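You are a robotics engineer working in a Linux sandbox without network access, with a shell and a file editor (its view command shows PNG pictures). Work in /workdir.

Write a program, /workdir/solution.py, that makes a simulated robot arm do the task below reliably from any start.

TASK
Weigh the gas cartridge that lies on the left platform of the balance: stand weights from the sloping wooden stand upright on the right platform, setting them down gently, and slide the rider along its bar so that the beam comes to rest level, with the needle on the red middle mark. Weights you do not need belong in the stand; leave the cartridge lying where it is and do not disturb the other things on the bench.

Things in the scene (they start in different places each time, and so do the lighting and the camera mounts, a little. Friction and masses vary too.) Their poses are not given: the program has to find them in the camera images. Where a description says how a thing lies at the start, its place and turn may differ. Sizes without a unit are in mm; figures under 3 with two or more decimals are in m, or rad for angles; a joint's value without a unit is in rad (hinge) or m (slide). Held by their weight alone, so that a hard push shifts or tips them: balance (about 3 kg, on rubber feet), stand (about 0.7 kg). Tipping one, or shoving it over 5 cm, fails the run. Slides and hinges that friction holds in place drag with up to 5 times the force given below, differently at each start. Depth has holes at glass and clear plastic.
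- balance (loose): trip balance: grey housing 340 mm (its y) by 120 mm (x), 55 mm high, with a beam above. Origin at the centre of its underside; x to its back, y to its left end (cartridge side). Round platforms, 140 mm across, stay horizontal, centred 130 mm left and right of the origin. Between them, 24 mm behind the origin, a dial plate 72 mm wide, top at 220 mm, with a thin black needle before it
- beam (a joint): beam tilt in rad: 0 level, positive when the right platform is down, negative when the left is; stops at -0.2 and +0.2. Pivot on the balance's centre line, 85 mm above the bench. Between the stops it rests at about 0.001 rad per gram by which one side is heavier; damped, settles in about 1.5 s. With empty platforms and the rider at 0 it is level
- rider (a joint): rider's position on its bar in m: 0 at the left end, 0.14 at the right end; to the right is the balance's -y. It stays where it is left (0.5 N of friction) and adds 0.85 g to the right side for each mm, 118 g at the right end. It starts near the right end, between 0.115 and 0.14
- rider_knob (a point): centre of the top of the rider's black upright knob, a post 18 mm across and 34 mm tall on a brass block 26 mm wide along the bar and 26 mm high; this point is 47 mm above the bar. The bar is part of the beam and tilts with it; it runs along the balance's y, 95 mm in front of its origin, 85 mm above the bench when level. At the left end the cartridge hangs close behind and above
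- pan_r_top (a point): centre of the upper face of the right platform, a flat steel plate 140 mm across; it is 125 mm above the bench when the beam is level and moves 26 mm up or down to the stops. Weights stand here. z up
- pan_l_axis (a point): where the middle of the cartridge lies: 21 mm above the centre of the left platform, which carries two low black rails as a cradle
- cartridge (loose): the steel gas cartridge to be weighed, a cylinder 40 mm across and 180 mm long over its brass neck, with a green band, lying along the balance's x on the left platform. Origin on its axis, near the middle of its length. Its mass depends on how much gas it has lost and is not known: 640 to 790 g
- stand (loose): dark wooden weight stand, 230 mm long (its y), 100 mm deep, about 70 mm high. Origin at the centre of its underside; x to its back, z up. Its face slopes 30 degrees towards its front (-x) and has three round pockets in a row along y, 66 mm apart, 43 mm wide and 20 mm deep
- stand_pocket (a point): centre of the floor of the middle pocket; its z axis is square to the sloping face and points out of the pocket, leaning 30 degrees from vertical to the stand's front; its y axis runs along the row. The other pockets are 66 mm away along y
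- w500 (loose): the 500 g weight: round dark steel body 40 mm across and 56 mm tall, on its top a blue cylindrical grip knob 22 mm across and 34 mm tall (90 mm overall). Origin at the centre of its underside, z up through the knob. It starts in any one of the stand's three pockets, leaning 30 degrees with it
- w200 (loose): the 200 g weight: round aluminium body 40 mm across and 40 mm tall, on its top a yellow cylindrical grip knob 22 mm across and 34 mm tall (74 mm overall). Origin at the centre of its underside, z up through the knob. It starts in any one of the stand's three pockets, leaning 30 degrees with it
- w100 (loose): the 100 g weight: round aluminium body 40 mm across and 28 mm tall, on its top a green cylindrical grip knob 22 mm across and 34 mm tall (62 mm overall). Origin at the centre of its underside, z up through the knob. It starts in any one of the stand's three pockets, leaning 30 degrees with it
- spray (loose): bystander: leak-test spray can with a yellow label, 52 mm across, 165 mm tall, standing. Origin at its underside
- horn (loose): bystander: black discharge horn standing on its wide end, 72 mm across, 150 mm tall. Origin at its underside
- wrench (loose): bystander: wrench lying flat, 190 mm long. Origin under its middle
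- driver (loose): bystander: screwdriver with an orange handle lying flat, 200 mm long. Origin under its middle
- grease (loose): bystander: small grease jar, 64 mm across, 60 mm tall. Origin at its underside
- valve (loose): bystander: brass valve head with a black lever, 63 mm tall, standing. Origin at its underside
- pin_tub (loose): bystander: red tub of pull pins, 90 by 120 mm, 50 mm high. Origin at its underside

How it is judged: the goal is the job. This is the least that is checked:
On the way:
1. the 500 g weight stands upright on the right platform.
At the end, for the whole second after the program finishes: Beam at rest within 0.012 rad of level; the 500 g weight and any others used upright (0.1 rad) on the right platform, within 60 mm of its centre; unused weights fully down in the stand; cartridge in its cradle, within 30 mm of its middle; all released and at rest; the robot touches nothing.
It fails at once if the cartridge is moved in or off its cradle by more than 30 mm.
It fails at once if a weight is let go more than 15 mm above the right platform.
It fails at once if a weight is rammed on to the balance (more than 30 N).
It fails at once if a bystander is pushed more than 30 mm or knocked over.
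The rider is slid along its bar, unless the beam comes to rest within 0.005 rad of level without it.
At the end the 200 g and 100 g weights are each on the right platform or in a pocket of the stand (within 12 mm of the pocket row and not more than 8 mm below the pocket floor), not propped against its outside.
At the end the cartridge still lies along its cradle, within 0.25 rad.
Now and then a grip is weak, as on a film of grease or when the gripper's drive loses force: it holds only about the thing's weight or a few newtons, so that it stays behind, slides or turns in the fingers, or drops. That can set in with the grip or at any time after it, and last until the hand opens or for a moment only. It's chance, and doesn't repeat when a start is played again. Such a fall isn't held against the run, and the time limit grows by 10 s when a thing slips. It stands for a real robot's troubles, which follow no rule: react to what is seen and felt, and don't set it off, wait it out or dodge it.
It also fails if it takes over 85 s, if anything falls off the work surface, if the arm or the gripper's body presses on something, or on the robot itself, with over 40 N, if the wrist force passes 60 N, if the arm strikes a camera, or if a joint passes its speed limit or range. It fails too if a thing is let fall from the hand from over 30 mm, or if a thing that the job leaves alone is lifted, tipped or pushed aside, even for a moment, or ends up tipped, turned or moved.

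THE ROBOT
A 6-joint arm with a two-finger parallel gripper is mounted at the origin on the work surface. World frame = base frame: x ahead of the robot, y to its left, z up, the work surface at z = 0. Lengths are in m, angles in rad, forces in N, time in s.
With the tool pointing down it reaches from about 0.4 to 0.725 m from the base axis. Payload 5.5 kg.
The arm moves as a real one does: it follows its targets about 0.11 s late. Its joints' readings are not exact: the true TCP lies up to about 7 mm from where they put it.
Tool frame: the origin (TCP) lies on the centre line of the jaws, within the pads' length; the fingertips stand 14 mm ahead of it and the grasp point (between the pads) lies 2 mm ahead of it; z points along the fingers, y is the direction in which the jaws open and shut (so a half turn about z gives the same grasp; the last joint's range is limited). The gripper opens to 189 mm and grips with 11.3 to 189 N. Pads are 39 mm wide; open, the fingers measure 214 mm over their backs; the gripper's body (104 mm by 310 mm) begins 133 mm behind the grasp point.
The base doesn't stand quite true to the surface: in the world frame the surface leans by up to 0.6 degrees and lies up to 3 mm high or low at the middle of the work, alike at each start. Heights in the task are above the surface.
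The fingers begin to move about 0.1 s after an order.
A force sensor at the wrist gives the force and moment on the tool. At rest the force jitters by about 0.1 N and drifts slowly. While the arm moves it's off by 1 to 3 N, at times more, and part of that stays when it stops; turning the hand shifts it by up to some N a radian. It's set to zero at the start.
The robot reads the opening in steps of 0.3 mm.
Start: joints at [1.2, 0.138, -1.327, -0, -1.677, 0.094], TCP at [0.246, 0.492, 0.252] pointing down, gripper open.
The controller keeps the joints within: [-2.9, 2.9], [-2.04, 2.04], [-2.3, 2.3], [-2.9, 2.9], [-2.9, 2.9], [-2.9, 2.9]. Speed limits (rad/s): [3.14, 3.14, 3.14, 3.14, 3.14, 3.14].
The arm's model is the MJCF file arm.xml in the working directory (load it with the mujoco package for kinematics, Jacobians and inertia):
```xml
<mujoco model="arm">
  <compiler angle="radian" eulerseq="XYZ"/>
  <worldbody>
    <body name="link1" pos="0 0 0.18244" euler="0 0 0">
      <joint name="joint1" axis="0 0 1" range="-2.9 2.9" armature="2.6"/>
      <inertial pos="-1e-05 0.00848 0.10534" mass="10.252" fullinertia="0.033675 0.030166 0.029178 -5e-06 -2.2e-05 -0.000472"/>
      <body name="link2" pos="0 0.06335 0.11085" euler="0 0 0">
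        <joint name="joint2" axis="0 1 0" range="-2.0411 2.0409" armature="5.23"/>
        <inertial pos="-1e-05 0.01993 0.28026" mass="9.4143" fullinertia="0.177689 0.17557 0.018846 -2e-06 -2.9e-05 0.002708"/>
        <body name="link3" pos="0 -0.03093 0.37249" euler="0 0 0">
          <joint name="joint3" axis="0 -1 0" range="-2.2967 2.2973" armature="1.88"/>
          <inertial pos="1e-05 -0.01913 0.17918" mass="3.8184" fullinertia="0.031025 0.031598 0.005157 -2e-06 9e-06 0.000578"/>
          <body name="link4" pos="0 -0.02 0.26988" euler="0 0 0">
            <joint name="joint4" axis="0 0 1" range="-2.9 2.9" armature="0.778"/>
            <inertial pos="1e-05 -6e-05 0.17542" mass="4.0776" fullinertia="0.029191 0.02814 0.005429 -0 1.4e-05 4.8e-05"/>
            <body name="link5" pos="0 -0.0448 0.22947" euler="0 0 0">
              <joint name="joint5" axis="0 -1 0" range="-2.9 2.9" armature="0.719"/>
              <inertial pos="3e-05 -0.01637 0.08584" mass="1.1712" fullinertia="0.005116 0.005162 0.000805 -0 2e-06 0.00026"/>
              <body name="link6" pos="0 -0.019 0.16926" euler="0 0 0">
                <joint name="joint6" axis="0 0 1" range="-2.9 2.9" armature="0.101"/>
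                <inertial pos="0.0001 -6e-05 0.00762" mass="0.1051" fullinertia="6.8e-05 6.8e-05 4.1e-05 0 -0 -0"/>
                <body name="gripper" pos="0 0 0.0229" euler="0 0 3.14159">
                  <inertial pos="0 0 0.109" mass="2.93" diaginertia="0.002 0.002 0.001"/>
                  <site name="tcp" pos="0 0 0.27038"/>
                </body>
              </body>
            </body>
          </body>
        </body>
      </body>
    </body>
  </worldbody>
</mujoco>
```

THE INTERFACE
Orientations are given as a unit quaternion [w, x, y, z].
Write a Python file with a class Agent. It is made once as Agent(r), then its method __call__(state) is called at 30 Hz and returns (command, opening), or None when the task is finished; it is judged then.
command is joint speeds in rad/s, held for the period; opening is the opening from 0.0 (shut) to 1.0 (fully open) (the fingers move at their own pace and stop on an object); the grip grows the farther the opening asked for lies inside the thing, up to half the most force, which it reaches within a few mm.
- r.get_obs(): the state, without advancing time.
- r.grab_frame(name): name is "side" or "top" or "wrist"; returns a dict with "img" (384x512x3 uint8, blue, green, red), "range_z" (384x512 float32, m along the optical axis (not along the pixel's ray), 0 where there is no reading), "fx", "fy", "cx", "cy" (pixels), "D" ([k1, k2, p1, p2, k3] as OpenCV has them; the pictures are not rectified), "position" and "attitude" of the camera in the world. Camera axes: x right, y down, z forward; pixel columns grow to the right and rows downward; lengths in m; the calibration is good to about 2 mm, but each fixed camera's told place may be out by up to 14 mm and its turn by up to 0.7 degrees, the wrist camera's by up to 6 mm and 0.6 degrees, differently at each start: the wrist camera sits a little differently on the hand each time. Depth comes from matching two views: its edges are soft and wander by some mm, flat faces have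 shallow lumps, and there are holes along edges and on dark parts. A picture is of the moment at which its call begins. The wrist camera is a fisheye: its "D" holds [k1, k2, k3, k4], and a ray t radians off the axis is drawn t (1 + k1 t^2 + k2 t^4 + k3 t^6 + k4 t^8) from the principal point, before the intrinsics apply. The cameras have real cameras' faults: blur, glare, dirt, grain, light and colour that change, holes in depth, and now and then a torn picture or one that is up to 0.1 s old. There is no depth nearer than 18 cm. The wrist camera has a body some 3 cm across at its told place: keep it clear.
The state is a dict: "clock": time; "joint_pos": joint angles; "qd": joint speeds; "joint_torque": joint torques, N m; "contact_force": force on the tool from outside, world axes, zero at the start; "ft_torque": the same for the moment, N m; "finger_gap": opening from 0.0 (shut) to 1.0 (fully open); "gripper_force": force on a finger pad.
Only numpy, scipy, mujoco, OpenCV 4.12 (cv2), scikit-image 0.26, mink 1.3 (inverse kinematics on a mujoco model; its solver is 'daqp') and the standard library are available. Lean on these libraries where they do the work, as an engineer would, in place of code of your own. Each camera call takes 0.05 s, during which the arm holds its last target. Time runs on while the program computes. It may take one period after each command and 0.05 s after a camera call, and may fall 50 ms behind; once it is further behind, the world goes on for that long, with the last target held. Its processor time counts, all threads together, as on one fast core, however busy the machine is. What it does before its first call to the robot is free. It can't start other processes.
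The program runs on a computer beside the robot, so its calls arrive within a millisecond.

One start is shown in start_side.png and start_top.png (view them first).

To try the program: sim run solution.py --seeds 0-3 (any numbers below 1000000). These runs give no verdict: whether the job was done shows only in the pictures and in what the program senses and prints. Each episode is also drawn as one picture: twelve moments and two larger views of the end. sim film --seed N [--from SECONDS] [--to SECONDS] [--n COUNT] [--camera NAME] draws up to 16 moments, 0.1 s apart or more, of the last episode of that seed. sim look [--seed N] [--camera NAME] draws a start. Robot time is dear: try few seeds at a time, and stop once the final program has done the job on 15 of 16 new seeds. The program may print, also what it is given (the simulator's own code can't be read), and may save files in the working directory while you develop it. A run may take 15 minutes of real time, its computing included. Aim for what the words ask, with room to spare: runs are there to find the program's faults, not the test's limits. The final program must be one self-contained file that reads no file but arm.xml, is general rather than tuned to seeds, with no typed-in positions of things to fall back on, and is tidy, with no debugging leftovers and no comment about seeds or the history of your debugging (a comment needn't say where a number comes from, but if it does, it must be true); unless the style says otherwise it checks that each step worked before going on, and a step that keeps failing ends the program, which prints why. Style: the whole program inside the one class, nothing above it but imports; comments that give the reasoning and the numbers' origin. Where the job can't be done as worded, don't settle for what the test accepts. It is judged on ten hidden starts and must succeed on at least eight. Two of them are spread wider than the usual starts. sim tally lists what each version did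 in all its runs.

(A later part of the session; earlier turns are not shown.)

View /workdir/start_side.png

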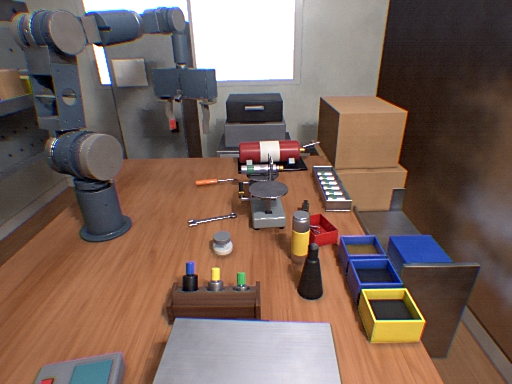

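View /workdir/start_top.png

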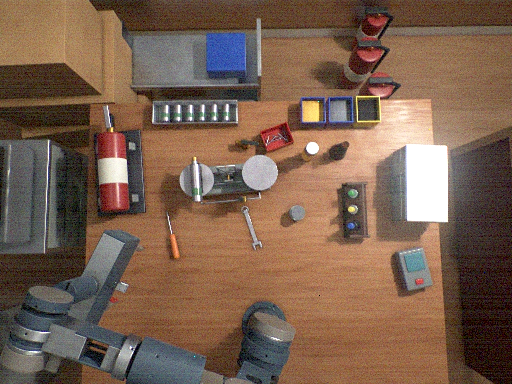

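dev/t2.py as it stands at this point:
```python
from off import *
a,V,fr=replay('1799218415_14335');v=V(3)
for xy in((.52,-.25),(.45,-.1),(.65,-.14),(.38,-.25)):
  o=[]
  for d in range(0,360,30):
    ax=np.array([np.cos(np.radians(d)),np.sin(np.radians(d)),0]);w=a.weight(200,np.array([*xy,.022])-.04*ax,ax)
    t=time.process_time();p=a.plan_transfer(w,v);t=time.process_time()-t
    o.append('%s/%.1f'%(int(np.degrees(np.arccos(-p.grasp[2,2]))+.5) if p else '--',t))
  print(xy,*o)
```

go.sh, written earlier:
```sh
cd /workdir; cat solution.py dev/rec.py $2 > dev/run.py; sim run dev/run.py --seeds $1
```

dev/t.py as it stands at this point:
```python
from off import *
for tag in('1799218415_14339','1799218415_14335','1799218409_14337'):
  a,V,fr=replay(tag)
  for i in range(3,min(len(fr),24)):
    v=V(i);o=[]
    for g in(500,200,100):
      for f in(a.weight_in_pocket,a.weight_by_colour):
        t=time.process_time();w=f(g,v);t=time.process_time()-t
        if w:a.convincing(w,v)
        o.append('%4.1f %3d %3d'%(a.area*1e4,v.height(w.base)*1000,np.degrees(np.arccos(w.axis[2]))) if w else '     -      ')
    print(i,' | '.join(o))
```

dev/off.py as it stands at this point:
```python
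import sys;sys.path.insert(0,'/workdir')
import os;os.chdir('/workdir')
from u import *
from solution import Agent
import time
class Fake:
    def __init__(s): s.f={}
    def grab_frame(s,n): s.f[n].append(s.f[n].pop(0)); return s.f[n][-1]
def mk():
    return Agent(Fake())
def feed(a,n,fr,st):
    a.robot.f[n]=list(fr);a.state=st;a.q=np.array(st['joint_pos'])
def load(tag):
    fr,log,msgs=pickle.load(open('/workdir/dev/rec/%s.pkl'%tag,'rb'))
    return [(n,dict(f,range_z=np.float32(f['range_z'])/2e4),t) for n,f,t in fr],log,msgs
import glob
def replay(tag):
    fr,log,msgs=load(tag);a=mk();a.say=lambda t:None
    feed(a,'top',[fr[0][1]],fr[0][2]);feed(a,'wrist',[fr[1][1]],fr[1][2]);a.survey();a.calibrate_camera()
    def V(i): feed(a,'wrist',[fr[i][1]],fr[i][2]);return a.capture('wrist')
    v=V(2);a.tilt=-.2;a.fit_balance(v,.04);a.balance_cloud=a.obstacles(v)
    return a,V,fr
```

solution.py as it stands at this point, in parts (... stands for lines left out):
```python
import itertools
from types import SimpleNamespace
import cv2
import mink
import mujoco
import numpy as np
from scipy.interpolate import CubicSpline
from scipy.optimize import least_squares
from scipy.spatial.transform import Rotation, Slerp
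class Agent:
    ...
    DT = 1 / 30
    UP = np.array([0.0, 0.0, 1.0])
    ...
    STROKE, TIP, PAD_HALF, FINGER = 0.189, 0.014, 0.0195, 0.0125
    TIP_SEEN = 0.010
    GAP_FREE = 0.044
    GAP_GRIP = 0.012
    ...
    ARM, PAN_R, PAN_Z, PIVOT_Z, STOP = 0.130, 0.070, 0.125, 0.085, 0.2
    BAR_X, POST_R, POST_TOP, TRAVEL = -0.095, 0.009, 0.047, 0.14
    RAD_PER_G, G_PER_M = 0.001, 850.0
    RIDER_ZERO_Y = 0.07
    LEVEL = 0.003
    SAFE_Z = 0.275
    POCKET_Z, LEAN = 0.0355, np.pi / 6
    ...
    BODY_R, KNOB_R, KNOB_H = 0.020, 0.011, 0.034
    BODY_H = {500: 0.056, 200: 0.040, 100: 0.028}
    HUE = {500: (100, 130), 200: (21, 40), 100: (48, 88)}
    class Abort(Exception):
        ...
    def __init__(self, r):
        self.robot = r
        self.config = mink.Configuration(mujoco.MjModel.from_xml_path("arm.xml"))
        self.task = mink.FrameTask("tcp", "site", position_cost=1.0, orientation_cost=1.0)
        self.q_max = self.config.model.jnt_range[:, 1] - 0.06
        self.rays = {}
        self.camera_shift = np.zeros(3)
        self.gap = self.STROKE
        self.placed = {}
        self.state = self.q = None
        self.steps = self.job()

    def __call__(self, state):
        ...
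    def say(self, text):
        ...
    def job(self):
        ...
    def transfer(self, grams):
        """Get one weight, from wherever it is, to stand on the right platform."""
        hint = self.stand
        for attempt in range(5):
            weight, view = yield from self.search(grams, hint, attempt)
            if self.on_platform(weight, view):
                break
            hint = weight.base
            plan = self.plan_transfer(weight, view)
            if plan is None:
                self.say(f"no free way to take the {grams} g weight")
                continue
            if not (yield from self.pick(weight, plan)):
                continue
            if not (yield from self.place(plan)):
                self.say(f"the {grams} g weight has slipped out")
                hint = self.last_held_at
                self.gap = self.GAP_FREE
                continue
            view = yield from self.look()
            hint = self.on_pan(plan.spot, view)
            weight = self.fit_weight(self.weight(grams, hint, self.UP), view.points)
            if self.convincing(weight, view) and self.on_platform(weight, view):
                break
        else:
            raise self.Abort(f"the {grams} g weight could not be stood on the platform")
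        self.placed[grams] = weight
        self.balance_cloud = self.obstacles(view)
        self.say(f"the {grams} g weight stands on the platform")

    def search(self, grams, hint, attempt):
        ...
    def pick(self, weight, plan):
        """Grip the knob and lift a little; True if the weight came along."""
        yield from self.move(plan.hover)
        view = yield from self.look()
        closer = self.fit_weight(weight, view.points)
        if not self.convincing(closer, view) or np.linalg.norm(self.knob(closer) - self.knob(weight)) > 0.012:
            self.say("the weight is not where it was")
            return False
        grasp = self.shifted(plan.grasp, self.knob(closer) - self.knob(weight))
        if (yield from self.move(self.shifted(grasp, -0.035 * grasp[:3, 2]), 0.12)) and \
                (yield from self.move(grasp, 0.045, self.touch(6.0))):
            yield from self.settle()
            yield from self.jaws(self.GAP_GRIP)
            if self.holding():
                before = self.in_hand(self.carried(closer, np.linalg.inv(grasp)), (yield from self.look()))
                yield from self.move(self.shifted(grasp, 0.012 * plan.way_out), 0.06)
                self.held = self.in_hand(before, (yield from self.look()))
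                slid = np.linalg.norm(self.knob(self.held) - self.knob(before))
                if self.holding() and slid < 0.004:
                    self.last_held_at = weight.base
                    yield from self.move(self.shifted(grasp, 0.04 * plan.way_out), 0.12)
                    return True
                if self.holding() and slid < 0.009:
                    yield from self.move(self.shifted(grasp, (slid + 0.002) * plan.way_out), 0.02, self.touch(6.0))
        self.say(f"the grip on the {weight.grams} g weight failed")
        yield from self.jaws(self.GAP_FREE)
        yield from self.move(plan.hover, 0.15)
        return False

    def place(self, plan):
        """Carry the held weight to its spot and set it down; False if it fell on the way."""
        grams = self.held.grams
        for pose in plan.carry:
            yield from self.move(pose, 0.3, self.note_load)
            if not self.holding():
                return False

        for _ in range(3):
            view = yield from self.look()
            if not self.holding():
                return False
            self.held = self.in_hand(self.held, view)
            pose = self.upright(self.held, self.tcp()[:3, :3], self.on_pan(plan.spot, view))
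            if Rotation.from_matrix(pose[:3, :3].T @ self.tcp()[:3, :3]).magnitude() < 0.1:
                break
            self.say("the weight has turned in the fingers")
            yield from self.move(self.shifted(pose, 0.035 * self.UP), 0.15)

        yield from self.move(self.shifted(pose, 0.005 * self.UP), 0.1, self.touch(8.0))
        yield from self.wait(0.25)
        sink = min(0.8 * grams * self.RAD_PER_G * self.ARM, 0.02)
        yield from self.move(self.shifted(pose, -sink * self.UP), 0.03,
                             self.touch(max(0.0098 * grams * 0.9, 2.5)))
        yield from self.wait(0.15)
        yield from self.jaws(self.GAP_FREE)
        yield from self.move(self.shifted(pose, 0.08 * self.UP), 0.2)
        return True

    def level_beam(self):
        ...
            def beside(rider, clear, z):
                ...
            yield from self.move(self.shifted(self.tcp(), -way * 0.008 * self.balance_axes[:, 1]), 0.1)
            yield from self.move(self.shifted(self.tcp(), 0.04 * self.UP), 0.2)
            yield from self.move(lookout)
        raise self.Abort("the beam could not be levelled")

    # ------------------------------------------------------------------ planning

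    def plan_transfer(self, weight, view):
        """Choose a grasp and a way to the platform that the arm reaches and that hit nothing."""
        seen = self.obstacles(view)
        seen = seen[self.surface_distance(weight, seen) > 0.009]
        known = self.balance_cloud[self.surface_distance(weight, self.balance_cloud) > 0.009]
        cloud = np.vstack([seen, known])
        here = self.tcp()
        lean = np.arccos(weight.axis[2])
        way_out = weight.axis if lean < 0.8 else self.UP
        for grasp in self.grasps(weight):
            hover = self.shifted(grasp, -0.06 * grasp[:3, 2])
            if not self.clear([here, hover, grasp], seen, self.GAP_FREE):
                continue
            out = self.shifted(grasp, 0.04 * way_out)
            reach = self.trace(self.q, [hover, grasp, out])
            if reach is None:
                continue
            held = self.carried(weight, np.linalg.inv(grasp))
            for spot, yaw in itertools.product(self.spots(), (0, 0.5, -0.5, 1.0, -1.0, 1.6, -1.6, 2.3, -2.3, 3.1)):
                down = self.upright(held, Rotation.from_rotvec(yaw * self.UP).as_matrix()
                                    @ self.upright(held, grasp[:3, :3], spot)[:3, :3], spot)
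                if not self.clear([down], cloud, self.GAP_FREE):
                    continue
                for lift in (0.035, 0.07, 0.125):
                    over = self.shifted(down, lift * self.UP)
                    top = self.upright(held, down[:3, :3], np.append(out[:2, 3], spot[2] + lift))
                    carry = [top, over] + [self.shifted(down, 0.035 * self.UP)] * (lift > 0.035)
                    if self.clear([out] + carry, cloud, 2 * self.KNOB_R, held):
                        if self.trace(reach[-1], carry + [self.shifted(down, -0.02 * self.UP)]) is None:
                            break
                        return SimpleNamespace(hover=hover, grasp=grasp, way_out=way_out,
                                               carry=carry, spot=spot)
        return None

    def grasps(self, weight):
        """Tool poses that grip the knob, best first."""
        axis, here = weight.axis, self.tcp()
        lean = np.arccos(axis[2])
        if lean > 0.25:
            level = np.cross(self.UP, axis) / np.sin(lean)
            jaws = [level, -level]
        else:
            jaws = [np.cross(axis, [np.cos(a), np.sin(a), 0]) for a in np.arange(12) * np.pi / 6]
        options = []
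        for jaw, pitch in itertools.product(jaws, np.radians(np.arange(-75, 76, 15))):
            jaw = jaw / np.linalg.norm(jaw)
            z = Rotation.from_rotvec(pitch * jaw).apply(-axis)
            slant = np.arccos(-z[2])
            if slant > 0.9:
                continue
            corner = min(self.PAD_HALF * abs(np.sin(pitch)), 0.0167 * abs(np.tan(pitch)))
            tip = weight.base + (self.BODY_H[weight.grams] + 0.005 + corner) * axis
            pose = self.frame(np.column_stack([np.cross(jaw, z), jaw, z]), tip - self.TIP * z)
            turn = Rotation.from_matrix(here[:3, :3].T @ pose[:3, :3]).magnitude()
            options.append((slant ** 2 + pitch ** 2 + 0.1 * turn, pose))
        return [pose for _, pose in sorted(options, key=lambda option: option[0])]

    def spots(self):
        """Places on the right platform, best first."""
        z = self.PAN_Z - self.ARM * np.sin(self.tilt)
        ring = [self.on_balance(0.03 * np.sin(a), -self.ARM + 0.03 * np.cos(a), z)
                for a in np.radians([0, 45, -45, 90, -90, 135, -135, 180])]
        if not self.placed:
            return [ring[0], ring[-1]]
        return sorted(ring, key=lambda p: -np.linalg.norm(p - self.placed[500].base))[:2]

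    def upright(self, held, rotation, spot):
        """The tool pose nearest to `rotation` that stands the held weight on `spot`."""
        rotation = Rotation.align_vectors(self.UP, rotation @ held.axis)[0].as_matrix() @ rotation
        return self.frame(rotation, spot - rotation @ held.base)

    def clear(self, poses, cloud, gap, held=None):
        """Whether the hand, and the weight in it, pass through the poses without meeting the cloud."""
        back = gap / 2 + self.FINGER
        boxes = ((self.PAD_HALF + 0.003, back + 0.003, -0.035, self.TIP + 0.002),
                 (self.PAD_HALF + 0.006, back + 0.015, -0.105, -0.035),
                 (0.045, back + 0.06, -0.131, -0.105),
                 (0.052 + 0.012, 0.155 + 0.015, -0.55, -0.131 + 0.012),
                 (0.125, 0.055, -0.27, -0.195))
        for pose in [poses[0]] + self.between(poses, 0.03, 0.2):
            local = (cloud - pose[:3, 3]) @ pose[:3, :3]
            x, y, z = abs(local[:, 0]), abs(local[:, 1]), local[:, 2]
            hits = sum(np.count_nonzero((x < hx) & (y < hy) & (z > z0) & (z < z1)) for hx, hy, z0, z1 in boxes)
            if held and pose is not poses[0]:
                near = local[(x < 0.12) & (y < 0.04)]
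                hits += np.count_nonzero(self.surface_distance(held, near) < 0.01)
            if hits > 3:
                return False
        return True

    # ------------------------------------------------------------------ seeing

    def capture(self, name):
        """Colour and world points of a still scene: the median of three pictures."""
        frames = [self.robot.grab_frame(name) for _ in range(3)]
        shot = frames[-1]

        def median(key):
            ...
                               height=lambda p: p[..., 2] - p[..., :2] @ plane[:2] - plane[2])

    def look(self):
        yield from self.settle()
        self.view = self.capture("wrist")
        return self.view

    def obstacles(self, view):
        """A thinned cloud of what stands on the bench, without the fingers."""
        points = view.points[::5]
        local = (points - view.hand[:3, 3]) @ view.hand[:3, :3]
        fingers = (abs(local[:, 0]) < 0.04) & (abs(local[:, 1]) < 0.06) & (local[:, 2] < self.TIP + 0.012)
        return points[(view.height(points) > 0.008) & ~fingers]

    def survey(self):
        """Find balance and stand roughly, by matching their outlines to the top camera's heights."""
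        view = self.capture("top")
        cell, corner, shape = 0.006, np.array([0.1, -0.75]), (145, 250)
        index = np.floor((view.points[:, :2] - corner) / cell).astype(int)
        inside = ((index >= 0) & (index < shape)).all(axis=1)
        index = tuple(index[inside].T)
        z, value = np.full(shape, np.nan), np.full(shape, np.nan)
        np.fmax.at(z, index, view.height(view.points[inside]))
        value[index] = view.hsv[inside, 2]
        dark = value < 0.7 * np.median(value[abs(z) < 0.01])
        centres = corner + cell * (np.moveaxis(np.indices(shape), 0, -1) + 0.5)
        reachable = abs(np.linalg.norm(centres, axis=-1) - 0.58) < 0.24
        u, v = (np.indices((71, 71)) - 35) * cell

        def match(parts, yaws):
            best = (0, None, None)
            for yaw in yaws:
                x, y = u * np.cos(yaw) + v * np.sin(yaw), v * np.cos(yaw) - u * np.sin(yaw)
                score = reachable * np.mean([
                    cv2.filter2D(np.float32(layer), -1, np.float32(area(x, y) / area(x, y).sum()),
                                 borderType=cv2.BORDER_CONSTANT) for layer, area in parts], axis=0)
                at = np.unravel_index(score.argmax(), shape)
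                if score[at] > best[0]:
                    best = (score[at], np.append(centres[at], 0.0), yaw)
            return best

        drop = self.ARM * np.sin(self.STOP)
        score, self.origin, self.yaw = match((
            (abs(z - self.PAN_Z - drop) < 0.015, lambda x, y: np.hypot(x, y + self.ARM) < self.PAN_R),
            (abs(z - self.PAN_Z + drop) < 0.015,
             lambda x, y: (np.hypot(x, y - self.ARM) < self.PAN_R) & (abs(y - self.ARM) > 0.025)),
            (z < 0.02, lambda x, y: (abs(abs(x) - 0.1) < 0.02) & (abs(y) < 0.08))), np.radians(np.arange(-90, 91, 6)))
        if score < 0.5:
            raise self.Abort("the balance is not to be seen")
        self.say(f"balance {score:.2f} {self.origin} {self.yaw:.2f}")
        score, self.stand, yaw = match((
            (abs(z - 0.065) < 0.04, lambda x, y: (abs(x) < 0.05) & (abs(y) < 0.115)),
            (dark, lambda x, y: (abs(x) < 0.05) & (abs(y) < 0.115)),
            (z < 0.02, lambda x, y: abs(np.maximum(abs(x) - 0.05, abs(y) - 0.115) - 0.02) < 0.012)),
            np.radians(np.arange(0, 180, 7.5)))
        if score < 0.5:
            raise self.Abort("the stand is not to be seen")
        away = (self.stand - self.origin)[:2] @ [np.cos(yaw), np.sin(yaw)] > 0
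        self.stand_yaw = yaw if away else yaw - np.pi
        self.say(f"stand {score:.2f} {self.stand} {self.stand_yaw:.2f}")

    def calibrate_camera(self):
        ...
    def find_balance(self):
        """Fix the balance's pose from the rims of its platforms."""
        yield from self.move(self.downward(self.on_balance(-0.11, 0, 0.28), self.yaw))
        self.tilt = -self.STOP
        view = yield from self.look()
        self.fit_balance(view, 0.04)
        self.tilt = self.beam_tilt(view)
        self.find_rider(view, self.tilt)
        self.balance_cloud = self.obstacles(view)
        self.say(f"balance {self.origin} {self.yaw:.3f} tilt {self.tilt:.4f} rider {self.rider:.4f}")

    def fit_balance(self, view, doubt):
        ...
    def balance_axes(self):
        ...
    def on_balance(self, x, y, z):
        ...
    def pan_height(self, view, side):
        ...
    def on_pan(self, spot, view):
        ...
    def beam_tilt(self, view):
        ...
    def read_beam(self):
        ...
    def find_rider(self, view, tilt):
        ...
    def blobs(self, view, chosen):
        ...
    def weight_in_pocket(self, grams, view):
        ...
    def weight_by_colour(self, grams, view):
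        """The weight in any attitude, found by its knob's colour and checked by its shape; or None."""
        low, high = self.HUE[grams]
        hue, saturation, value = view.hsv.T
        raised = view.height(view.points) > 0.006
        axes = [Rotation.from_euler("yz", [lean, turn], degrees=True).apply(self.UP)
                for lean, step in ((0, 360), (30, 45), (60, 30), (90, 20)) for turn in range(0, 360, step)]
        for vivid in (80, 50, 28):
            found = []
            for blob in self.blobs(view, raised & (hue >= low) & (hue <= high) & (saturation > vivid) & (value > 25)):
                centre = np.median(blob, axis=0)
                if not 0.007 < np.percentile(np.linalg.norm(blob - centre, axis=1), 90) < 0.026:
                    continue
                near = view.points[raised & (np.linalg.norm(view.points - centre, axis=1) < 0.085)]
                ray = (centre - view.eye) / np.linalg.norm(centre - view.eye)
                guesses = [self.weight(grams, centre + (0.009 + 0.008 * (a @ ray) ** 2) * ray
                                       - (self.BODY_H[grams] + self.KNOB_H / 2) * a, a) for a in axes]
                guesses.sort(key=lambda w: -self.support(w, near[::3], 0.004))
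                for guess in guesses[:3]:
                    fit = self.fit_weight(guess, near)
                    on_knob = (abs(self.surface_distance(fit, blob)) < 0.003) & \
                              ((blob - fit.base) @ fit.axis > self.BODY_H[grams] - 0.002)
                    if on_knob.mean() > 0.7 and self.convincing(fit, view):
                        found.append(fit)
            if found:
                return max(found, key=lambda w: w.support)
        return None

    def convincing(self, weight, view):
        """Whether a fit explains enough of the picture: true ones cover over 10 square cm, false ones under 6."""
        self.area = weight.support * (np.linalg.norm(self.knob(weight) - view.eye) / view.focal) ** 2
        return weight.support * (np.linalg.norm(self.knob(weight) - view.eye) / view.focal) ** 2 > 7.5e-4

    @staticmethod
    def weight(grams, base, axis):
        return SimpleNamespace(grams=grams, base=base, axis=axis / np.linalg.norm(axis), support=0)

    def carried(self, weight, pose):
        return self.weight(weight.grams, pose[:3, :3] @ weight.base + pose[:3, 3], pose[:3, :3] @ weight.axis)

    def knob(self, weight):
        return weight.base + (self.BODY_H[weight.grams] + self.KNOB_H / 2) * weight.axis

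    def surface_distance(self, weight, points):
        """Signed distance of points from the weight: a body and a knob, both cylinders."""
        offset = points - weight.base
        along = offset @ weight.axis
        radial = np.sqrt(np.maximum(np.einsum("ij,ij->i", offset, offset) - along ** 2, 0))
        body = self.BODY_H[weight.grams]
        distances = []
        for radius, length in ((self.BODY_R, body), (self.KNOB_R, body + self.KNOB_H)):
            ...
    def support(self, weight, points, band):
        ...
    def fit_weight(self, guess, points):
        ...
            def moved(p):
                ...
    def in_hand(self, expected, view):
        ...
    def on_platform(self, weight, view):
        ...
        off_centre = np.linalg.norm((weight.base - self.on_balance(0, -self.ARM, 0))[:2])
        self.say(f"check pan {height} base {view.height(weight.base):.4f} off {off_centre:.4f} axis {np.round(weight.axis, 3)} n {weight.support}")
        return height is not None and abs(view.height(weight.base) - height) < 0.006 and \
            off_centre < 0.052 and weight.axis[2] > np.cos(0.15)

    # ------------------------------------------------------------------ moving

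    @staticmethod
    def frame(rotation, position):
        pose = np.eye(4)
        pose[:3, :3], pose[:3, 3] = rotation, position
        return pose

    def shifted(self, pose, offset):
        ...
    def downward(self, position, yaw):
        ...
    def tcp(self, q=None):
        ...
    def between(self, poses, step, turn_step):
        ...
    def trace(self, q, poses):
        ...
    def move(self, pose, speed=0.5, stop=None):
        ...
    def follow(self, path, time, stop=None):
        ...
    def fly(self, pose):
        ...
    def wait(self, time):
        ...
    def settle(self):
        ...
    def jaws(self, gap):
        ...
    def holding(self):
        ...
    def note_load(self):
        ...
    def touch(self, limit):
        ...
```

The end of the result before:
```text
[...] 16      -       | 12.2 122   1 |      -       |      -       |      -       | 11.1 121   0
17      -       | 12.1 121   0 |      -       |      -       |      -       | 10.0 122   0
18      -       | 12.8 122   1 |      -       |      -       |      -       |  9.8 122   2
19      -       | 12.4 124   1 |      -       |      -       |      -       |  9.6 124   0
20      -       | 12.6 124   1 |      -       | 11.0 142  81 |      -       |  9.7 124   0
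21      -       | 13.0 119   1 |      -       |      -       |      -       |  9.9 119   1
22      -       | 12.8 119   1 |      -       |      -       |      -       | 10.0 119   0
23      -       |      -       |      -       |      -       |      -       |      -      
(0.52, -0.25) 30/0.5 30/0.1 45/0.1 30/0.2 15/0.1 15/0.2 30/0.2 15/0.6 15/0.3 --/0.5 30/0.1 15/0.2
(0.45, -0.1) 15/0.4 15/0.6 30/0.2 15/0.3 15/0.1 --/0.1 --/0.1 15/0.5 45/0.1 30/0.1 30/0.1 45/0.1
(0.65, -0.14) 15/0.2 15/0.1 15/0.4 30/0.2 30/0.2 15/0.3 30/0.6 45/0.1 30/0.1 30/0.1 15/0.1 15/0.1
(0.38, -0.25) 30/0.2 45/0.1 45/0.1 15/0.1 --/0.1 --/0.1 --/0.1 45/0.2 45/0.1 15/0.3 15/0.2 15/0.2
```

```bash
cd /workdir; python - <<'E'
s=open('solution.py').read()
def rep(a,b):
    global s
    assert s.count(a)==1,(a,s.count(a)); s=s.replace(a,b)
def span(a,b,new):
    global s
    i=s.index(a);j=s.index(b,i);s=s[:i]+new+s[j:]
span("    def convincing","    @staticmethod\n    def weight(",'''    def convincing(self, weight, view):
        """Whether a fit explains enough of the picture, with nothing seen through it."""
        middle = weight.base + (self.BODY_H[weight.grams] + self.KNOB_H) / 2 * weight.axis - view.eye
        distance = np.linalg.norm(middle)
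        self.area = weight.support * (distance / view.focal) ** 2
        if weight.support * (distance / view.focal) ** 2 < 6e-4:
            return False
        rays = view.points - view.eye
        ranges = np.linalg.norm(rays, axis=1)
        near = rays @ middle > ranges * distance * np.cos(0.055 / distance)
        rays, ranges = rays[near] / ranges[near, None], ranges[near]
        through = np.zeros(len(rays), bool)
        for step in distance + np.arange(-0.048, 0.049, 0.004):
            through |= (step < ranges - 0.004) & (self.surface_distance(weight, view.eye + step * rays) < -0.002)
        self.thr = through.sum() / weight.support
        return through.sum() < 0.5 * weight.support

''')
rep("""        raised = view.height(view.points) > 0.006
""","""        raised = (view.height(view.points) > 0.006) & (np.linalg.norm(view.points[:, :2], axis=1) < 0.82) & \\
                 (np.linalg.norm(view.points - self.on_balance(0, self.ARM, self.PAN_Z + 0.021), axis=1) > 0.105)
""")
open('solution.py','w').write(s)
E
cd dev; sed -i "s/'%4.1f %3d %3d'%(a.area\*1e4,/'%4.1f %.2f %3d %3d'%(a.area*1e4,a.thr,/; s/'     -      '/'        -        '/" t.py; python t.py
cat > drop.py <<'E'

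_B2=Agent
class Agent(_B2):
    done=False
    def note_load(s):
        super().note_load()
        p=s.tcp()[:3,3]
        if not s.done and s.held.grams==DROP and (p-s.stand)[1]>0.12:
            s.done=True; s.gap=0.03; s.say('FORCED DROP'); s.tdrop=s.state['clock']
        if s.done and s.gap==0.03 and s.state['clock']>s.tdrop+.3: s.gap=s.GAP_GRIP
DROP=500
E
bash go.sh 4 dev/drop.py
```

```text
3 19.2 0.00  35  29 | 19.2 0.00  35  29 | 15.9 0.00  35  30 | 15.9 0.00  35  29 | 13.1 0.00  35  28 | 13.2 0.00  35  28
4 18.5 0.00  35  29 | 18.5 0.00  35  29 | 14.7 0.00  36  31 | 14.7 0.00  36  30 | 12.2 0.00  35  28 |         -        
5 14.6 0.00  36  30 | 14.6 0.00  36  30 | 15.9 0.00  36  30 | 15.9 0.00  35  30 | 13.2 0.00  35  29 |         -        
6         -         | 14.4 0.00  45  31 | 15.8 0.00  35  29 | 15.9 0.00  35  29 | 12.6 0.00  35  30 |         -        
7         -         | 14.2 0.00 186   2 |         -         |         -         |         -         |         -        
8         -         | 16.3 0.00 139   1 |         -         |         -         |         -         |         -        
9         -         |  9.8 0.00 139   0 |         -         |         -         |         -         |         -        
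10         -         |  9.9 0.00 139   1 |         -         |         -         |         -         |         -        
11         -         | 10.1 0.00 139   1 |         -         |         -         |         -         |         -        
12         -         | 10.0 0.00 139   0 |         -         |         -         |         -         |         -        
13         -         |         -         | 16.1 0.00  35  30 | 16.1 0.00  35  30 | 12.4 0.00  35  29 | 12.5 0.00  35  28
14         -         |         -         |  9.9 0.00  34  27 |         -         |  8.2 0.00  35  28 |         -        
15         -         |         -         |         -         |         -         |         -         |  6.8 0.00  34  25
16         -         |         -         | 15.8 0.00  35  28 | 15.8 0.00  35  28 | 12.6 0.00  36  29 | 12.7 0.00  35  29
17         -         |         -         | 12.8 0.00  35  29 | 12.8 0.00  35  30 | 13.3 0.00  35  29 | 13.3 0.00  35  29
18         -         |         -         | 15.5 0.00  35  29 | 15.4 0.00  35  29 |  8.5 0.00  36  30 |  8.5 0.00  36  29
19         -         |         -         | 15.2 0.00  35  30 | 15.2 0.00  35  30 |         -         |         -        
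20         -         |         -         |         -         |         -         |         -         |         -        
21         -         | 17.9 0.00 126   1 |         -         |         -         |         -         | 11.6 0.00 125   1
22         -         | 14.3 0.00 126   0 |         -         |         -         |         -         |  8.5 0.00 126   0
23         -         | 10.5 0.00 126   0 |         -         |         -         |         -         |         -        
3 16.1 0.00  36  31 | 16.2 0.00  36  31 | 15.7 0.00  35  29 | 15.6 0.00  35  29 | 13.1 0.01  35  30 | 13.1 0.01  35  29
4 16.9 0.00  35  30 | 16.9 0.00  35  30 | 14.4 0.00  35  29 | 14.4 0.00  35  29 | 13.0 0.00  35  29 | 12.9 0.00  35  29
5 12.2 0.00  35  29 | 12.2 0.00  35  29 | 15.5 0.00  35  29 | 15.5 0.00  35  30 | 13.0 0.00  35  30 | 13.0 0.00  35  30
6         -         | 11.4 0.00  45  29 | 15.0 0.00  35  30 | 15.0 0.00  35  30 | 13.3 0.00  35  29 | 13.3 0.00  35  29
7         -         | 12.5 0.00 186   1 |         -         |         -         |         -         |         -        
8         -         | 15.5 0.00 137   1 |         -         |         -         |         -         |         -        
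9         -         | 15.4 0.00 137   1 |         -         |         -         |         -         |         -        
10         -         | 15.7 0.00 137   1 |         -         |         -         |         -         |         -        
11         -         |         -         | 15.7 0.00  35  29 | 15.8 0.00  34  29 | 12.9 0.00  35  29 | 13.0 0.00  35  30
12         -         |         -         | 12.5 0.00  35  29 | 12.6 0.00  35  29 | 13.0 0.00  35  30 | 13.0 0.00  35  29
13         -         |         -         | 15.5 0.00  35  29 | 15.5 0.00  35  29 |  8.5 0.00  35  30 |  8.5 0.00  35  29
14         -         |         -         | 15.5 0.00  35  30 | 15.5 0.00  35  30 |         -         |  8.5 0.00  45  29
15         -         |         -         |         -         | 10.2 0.04 161   0 |         -         |         -        
16         -         | 17.4 0.00 123   1 |         -         |         -         |         -         | 11.2 0.00 124   2
17         -         | 15.9 0.00 123   1 |         -         |         -         |         -         | 10.0 0.00 124   2
18         -         | 15.8 0.00 123   1 |         -         |         -         |         -         |  9.7 0.00 124   2
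19         -         | 15.8 0.00 125   0 |         -         |         -         |         -         |  9.5 0.00 125   1
20         -         | 16.0 0.00 124   0 |         -         |         -         |         -         |  9.7 0.00 125   3
21         -         | 16.1 0.00 121   0 |         -         |         -         |         -         |  9.4 0.01 121   1
22         -         | 15.3 0.00 121   1 |         -         |         -         |         -         |  9.5 0.01 121   1
23         -         |         -         |         -         |         -         |         -         |         -        
3 18.3 0.00  35  29 | 18.2 0.00  35  29 | 15.1 0.00  34  28 | 15.1 0.00  34  28 | 12.6 0.00  34  28 | 12.6 0.00  35  28
4 17.5 0.00  35  30 | 17.5 0.00  35  30 | 13.5 0.00  34  29 | 13.4 0.00  34  29 | 12.4 0.00  35  30 | 12.4 0.00  35  30
5 13.3 0.00  36  30 | 13.3 0.00  36  30 | 14.8 0.00  35  29 |         -         | 12.9 0.00  35  29 | 12.9 0.00  35  29
6         -         | 12.0 0.00  45  30 | 15.1 0.00  35  29 |         -         | 12.6 0.00  35  29 | 12.6 0.00  35  29
7         -         | 13.2 0.00 187   1 |         -         |         -         |         -         |         -        
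8         -         | 15.2 0.00 134   0 |         -         |         -         |         -         |         -        
9         -         | 15.5 0.00 134   1 |         -         |         -         |         -         |         -        
10         -         | 15.2 0.00 134   1 |         -         |         -         |         -         |         -        
11         -         |         -         | 15.0 0.01  35  28 | 15.1 0.01  34  28 | 12.3 0.00  35  29 | 12.4 0.00  34  28
12         -         |         -         | 16.2 0.00  34  29 |         -         | 12.5 0.00  35  30 | 12.5 0.00  35  29
13         -         |         -         | 15.8 0.00  35  30 | 15.8 0.00  35  29 |  8.2 0.00  35  31 |  8.3 0.00  35  30
14         -         |         -         | 16.3 0.00  35  29 | 16.3 0.00  35  29 |  7.0 0.29  39  31 |  8.4 0.00  44  29
15         -         |         -         |         -         | 10.2 0.03 159   1 |         -         |  8.1 0.00 171   2
16         -         | 13.8 0.00 122   1 |         -         |         -         |         -         | 12.0 0.00 121   0
17         -         | 14.4 0.00 121   0 |         -         |         -         |         -         | 10.7 0.00 122   0
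18         -         | 15.3 0.00 122   1 |         -         |         -         |         -         | 10.5 0.00 122   2
19         -         | 14.8 0.00 124   1 |         -         |         -         |         -         | 10.3 0.00 124   0
20         -         | 15.0 0.00 124   1 |         -         |         -         |         -         | 10.4 0.00 124   0
21         -         | 15.4 0.00 119   1 |         -         |         -         |         -         | 10.6 0.01 119   1
22         -         | 15.2 0.00 119   1 |         -         |         -         |         -         | 10.7 0.01 119   0
23         -         |         -         |         -         |         -         |         -         |         -        
seed 4: ran (22.16 s, 0.38 s of it while the program computed)
  peaks (forces smoothed over 0.04 s; joint_speed as a share of its limit): {'wrist_N': 8.21, 'joint_speed': 0.43}
  printed:
    [  0.0 s] balance 0.82 [0.571 0.201 0.   ] -0.21
    [  0.0 s] stand 0.88 [ 0.487 -0.393  0.   ] -1.83
    [  0.0 s] camera [[0.0004, 0.0004], [0.0003, -0.0002]] 0.0147
    [  2.1 s] span -0.0006
    [  2.1 s] pans 0.09942498500079973 0.15095220679247395
    [  2.1 s] rider 0.1205 n 137 x -0.0941 z 0.0466
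    [  2.1 s] balance [0.58981157 0.20467036 0.00396347] -0.165 tilt -0.1995 rider 0.1205
    [  4.4 s] check pan None base 0.0361 off 0.4785 axis [0.111 0.499 0.86 ] n 1059
    [  8.2 s] in hand knob [-0.0013  0.0005  0.0067] axis [-0.243  0.028 -0.97 ] n 1662
    [  9.5 s] in hand knob [-0.0013  0.0007  0.0066] axis [-0.23   0.028 -0.973] n 1698
    [ 11.5 s] FORCED DROP
    [ 13.3 s] the 500 g weight has slipped out
    [ 15.1 s] check pan None base 0.0193 off 0.2904 axis [0.709 0.705 0.004] n 980
    [ 15.1 s] no free way to take the 500 g weight
    [ 17.2 s] check pan None base 0.0198 off 0.2897 axis [0.735 0.678 0.004] n 903
    [ 17.2 s] no free way to take the 500 g weight
    [ 19.0 s] check pan None base 0.0198 off 0.2896 axis [ 0.717  0.697 -0.004] n 896
    [ 19.0 s] no free way to take the 500 g weight
    [ 20.6 s] check pan None base 0.0199 off 0.2915 axis [ 0.71   0.704 -0.001] n 949
    [ 20.6 s] no free way to take the 500 g weight
    [ 20.6 s] giving up: the 500 g weight could not be stood on the platform
    rec 1799218753_27260
seed 4 drawn, picture: /workdir/pics/film_11_4.png
1 run
```

```bash
cd /workdir; sed -i 's/through.sum() < 0.5 \*/through.sum() < 0.15 */' solution.py; cd dev; cat > t3.py <<'E'
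from off import *
a,V,fr=replay('1799218753_27260')
v=V(8);w=a.weight_by_colour(500,v);print(w)
cv2.imwrite('m.png',np.hstack([fr[8][1]['img'],hz(cloud(fr[8][1])),fr[-1][1]['img']]))
seen=a.obstacles(v);seen=seen[a.surface_distance(w,seen)>.009]
for g in a.grasps(w):
    h=a.shifted(g,-.06*g[:3,2])
    print(g[:3,0],g[:3,2],a.clear([g],seen,.044),a.clear([a.tcp(),h,g],seen,.044),a.trace(a.q,[h,g]) is not None)
E
python t3.py
```

View /workdir/m.png

```text
namespace(grams=500, base=array([ 0.508 , -0.2075,  0.0222]), axis=array([0.7137, 0.7004, 0.0034]), support=np.int64(960))
[-0.5064 -0.497   0.7047] [-0.503  -0.4936 -0.7095] False False True
[ 0.5064  0.497  -0.7047] [-0.503  -0.4936 -0.7095] False False True
[-0.6193 -0.6078  0.4971] [-0.3548 -0.3482 -0.8677] False False True
[ 0.6193  0.6078 -0.4971] [-0.3548 -0.3482 -0.8677] False False True
[-0.69   -0.6772  0.2555] [-0.1824 -0.179  -0.9668] False False True
[ 0.69    0.6772 -0.2555] [-0.1824 -0.179  -0.9668] False False True
```

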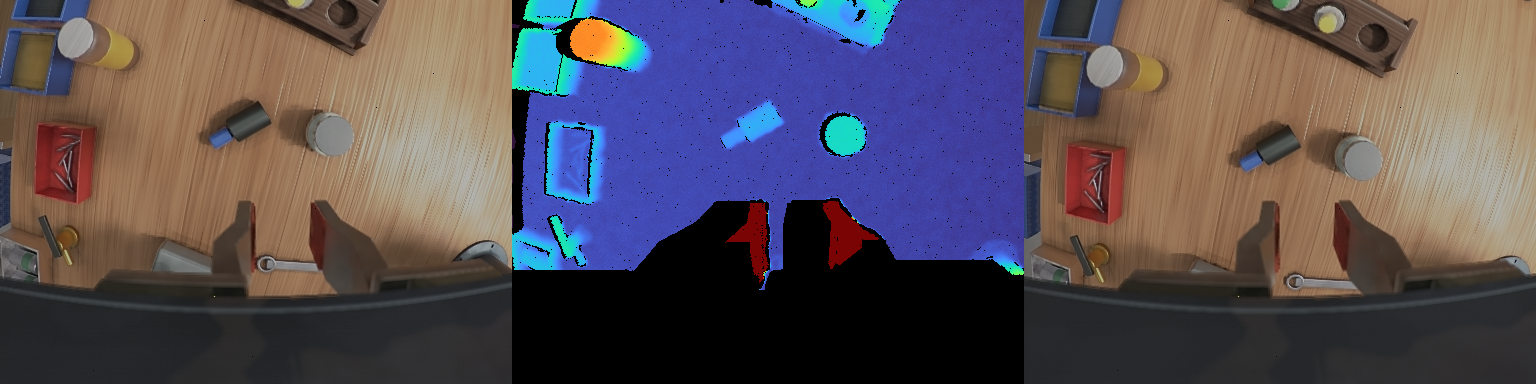

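```bash
cd /workdir; python - <<'E'
s=open('solution.py').read()
def rep(a,b):
    global s
    assert s.count(a)==1,(a,s.count(a)); s=s.replace(a,b)
def span(a,b,new):
    global s
    i=s.index(a);j=s.index(b,i);s=s[:i]+new+s[j:]
span("    def plan_transfer","    def spots",'''    def plan_transfer(self, weight, view):
        """A grasp and a way to the platform that the arm reaches and that hit nothing; or None."""
        self.remember(view)
        self.scenery = self.scenery[self.surface_distance(weight, self.scenery) > 0.009]
        here = self.tcp()
        way_out = weight.axis if weight.axis[2] > 0.7 else self.UP
        for grasp, gap in self.grasps(weight, view):
            hover = self.shifted(grasp, -0.06 * grasp[:3, 2])
            out = self.shifted(grasp, 0.04 * way_out)
            if not self.clear([out, grasp, hover, here], gap):
                continue
            reach = self.trace(self.q, [hover, grasp, out])
            if reach is None:
                continue
            held = self.carried(weight, np.linalg.inv(grasp))
            for yaw, spot in itertools.product((0, 0.5, -0.5, 1.0, -1.0, 1.6, -1.6, 2.3, -2.3, 3.1), self.spots()):
                turn = Rotation.from_rotvec(yaw * self.UP).as_matrix()
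                down = self.upright(held, turn @ self.upright(held, grasp[:3, :3], spot)[:3, :3], spot)
                end = self.shifted(down, -0.02 * self.UP)
                if not (self.clear([down], self.GAP_FREE) and self.clear([end], self.GAP_FREE, fingers=False)):
                    continue
                for lift in (0.035, 0.07, 0.125):
                    top = self.upright(held, down[:3, :3], np.append(out[:2, 3], spot[2] + lift))
                    carry = [top, self.shifted(down, lift * self.UP)]
                    if lift > 0.035:
                        carry.append(self.shifted(down, 0.035 * self.UP))
                    if self.clear([out] + carry, 2 * self.KNOB_R, held=held):
                        if self.trace(reach[-1], carry + [end]) is None:
                            break
                        return SimpleNamespace(hover=hover, grasp=grasp, gap=gap, way_out=way_out,
                                               carry=carry, spot=spot)
        return None

    def grasps(self, weight, view):
        """Tool poses that grip the knob, each with the opening to approach with, best first."""
        axis, here = weight.axis, self.tcp()
        if axis[2] > np.cos(0.25):
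            level, rolls = np.cross(axis, [1, 0, 0]), np.arange(0, 360, 30)
        else:
            level, rolls = np.cross(axis, self.UP), (0, 10, -10, 20, -20, 180, 190, 170, 200, 160)
        lying = axis[2] < 0.7
        gap = 0.034 if lying else self.GAP_FREE
        options = []
        for roll, pitch in itertools.product(np.radians(rolls), np.radians(np.arange(-90, 91, 15))):
            jaw = Rotation.from_rotvec(roll * axis).apply(level / np.linalg.norm(level))
            z = Rotation.from_rotvec(pitch * jaw).apply(-axis)
            x = np.cross(jaw, z)
            slant = np.arccos(np.clip(-z[2], -1, 1))
            if slant > 0.9:
                continue
            corner = min(self.PAD_HALF * abs(np.sin(pitch)), 0.0167 * abs(np.tan(pitch)))
            tip = weight.base + (self.BODY_H[weight.grams] + 0.005 + corner) * axis
            room = view.height(tip) - self.PAD_HALF * abs(x[2]) - (gap / 2 + self.FINGER) * abs(jaw[2]) - 0.003
            beyond = min(room, 0.008 * np.sin(pitch) ** 2)
            if beyond < 0.003 * np.sin(pitch) ** 2:
                continue
            tip = tip + beyond * (z - (z @ axis) * axis)
            pose = self.frame(np.column_stack([x, jaw, z]), tip - self.TIP * z)
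            turn = Rotation.from_matrix(here[:3, :3].T @ pose[:3, :3]).magnitude()
            options.append((slant ** 2 + pitch ** 2 + 3 * jaw[2] ** 2 + 0.1 * turn, pose))
        return [(pose, gap) for _, pose in sorted(options, key=lambda option: option[0])]

''')
span("    def clear(","    # ------------------------------------------------------------------ seeing",'''    def clear(self, poses, gap, held=None, fingers=True):
        """Whether the hand, and the weight in it, pass through the poses without meeting the scenery."""
        back = gap / 2 + self.FINGER
        boxes = [(0.052 + 0.012, 0.155 + 0.015, -0.55, -0.131 + 0.012),
                 (0.125, 0.055, -0.27, -0.195),
                 (0.045, back + 0.06, -0.131, -0.105)]
        if fingers:
            boxes += [(self.PAD_HALF + 0.006, back + 0.015, -0.105, -0.035),
                      (self.PAD_HALF + 0.003, back + 0.003, -0.035, self.TIP + 0.002)]
        for pose in [poses[0]] + self.between(poses, 0.03, 0.2):
            local = (self.scenery - pose[:3, 3]) @ pose[:3, :3]
            local = local[(abs(local[:, 0]) < 0.125) & (local[:, 2] < 0.12)]
            x, y, z = abs(local[:, 0]), abs(local[:, 1]), local[:, 2]
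            hits = sum(np.count_nonzero((x < hx) & (y < hy) & (z > z0) & (z < z1)) for hx, hy, z0, z1 in boxes)
            if held and pose is not poses[0]:
                hits += np.count_nonzero(self.surface_distance(held, local[y < 0.04]) < 0.01)
            if hits > 3:
                return False
        return True

''')
span("    def obstacles(","    def survey",'''    def remember(self, view):
        """Add what stands on the bench to the scenery, one point to a 5 mm cube."""
        points = view.points[::3]
        local = (points - view.hand[:3, 3]) @ view.hand[:3, :3]
        fingers = (abs(local[:, 0]) < 0.04) & (abs(local[:, 1]) < 0.06) & (local[:, 2] < self.TIP + 0.012)
        old = self.scenery
        if self.pan_height(view, -1) is not None:
            old = old[np.linalg.norm((old - self.on_balance(0, -self.ARM, 0))[:, :2], axis=1) > self.PAN_R + 0.015]
        points = np.vstack([points[(view.height(points) > 0.008) & ~fingers], old])
        cubes = np.int64(np.round(points / 0.005)) @ [1, 1 << 16, 1 << 32]
        self.scenery = points[np.unique(cubes, return_index=True)[1]]

''')
rep("""        self.placed[grams] = weight
        self.balance_cloud = self.obstacles(view)""","""        self.placed[grams] = weight
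        self.remember(view)""")
rep("self.balance_cloud = self.obstacles(view)","self.remember(view)")
rep("        self.placed = {}\n","        self.placed = {}\n        self.scenery = np.zeros((0, 3))\n")
rep("        yield from self.move(plan.hover)\n","        self.gap = plan.gap\n        yield from self.move(plan.hover)\n")
rep("""        yield from self.jaws(self.GAP_FREE)
        yield from self.move(plan.hover, 0.15)""","""        yield from self.jaws(plan.gap)
        yield from self.move(plan.hover, 0.15)""")
open('solution.py','w').write(s)
E
cd dev; sed -i 's/a.balance_cloud=a.obstacles(v)/a.remember(v)/' off.py; python t2.py; bash go.sh 4 dev/drop.py
```

```text
(0.52, -0.25) 30/0.5 30/0.4 30/0.2 30/0.2 15/0.4 15/0.5 30/0.8 15/1.2 15/0.5 18/0.5 30/0.5 15/0.5
(0.45, -0.1) 10/0.4 18/0.3 15/0.2 0/0.3 10/0.4 10/0.5 18/0.8 15/0.7 30/0.5 15/0.6 30/0.5 45/0.4
(0.65, -0.14) 15/0.5 10/0.4 18/0.3 15/0.3 15/0.4 18/0.5 18/0.5 30/0.4 30/0.3 30/0.2 15/0.3 15/0.5
seed 4: ran (26.61 s, 0.39 s of it while the program computed)
  peaks (forces smoothed over 0.04 s; joint_speed as a share of its limit): {'wrist_N': 8.61, 'joint_speed': 0.49}
  printed:
    [  0.0 s] balance 0.82 [0.571 0.201 0.   ] -0.21
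    [  0.0 s] stand 0.88 [ 0.487 -0.393  0.   ] -1.83
    [  0.0 s] camera [[0.0003, 0.0002], [0.0, -0.0004]] 0.0146
    [  2.1 s] span 0.0003
    [  2.1 s] pans 0.09946413978777513 0.15097889338259607
    [  2.1 s] rider 0.1203 n 144 x -0.0948 z 0.0465
    [  2.1 s] balance [0.59033517 0.20451299 0.00385989] -0.167 tilt -0.1995 rider 0.1203
    [  4.4 s] check pan None base 0.0360 off 0.4786 axis [0.123 0.492 0.862] n 991
    [  8.1 s] in hand knob [-0.0013  0.0011  0.0066] axis [-0.245  0.053 -0.968] n 1737
    [  9.0 s] in hand knob [-0.0012  0.0001  0.0061] axis [-0.229  0.037 -0.973] n 1795
    [ 11.0 s] FORCED DROP
    [ 12.8 s] the 500 g weight has slipped out
    [ 14.7 s] check pan None base 0.0204 off 0.2945 axis [ 0.995  0.104 -0.01 ] n 909
    [ 19.0 s] in hand knob [-0.0075  0.0002  0.0065] axis [ 0.999  0.02  -0.035] n 1044
    [ 19.8 s] in hand knob [-0.0073  0.0004  0.006 ] axis [ 0.999  0.037 -0.036] n 1034
    [ 25.2 s] in hand knob [-0.0078  0.0004  0.0063] axis [ 1.    -0.014 -0.024] n 885
    [ 25.2 s] giving up: the right platform is not to be seen
    rec 1799218907_30022
seed 4 drawn, picture: /workdir/pics/film_12_4.png
1 run
/workdir/dev/t2.py:8: RuntimeWarning: invalid value encountered in arccos
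  o.append('%s/%.1f'%(int(np.degrees(np.arccos(-p.grasp[2,2]))+.5) if p else '--',t))
Traceback (most recent call last):
  File "/workdir/dev/t2.py", line 8, in <module>
    o.append('%s/%.1f'%(int(np.degrees(np.arccos(-p.grasp[2,2]))+.5) if p else '--',t))
                        ~~~^^^^^^^^^^^^^^^^^^^^^^^^^^^^^^^^^^^^^^^^^
ValueError: cannot convert float NaN to integer
```

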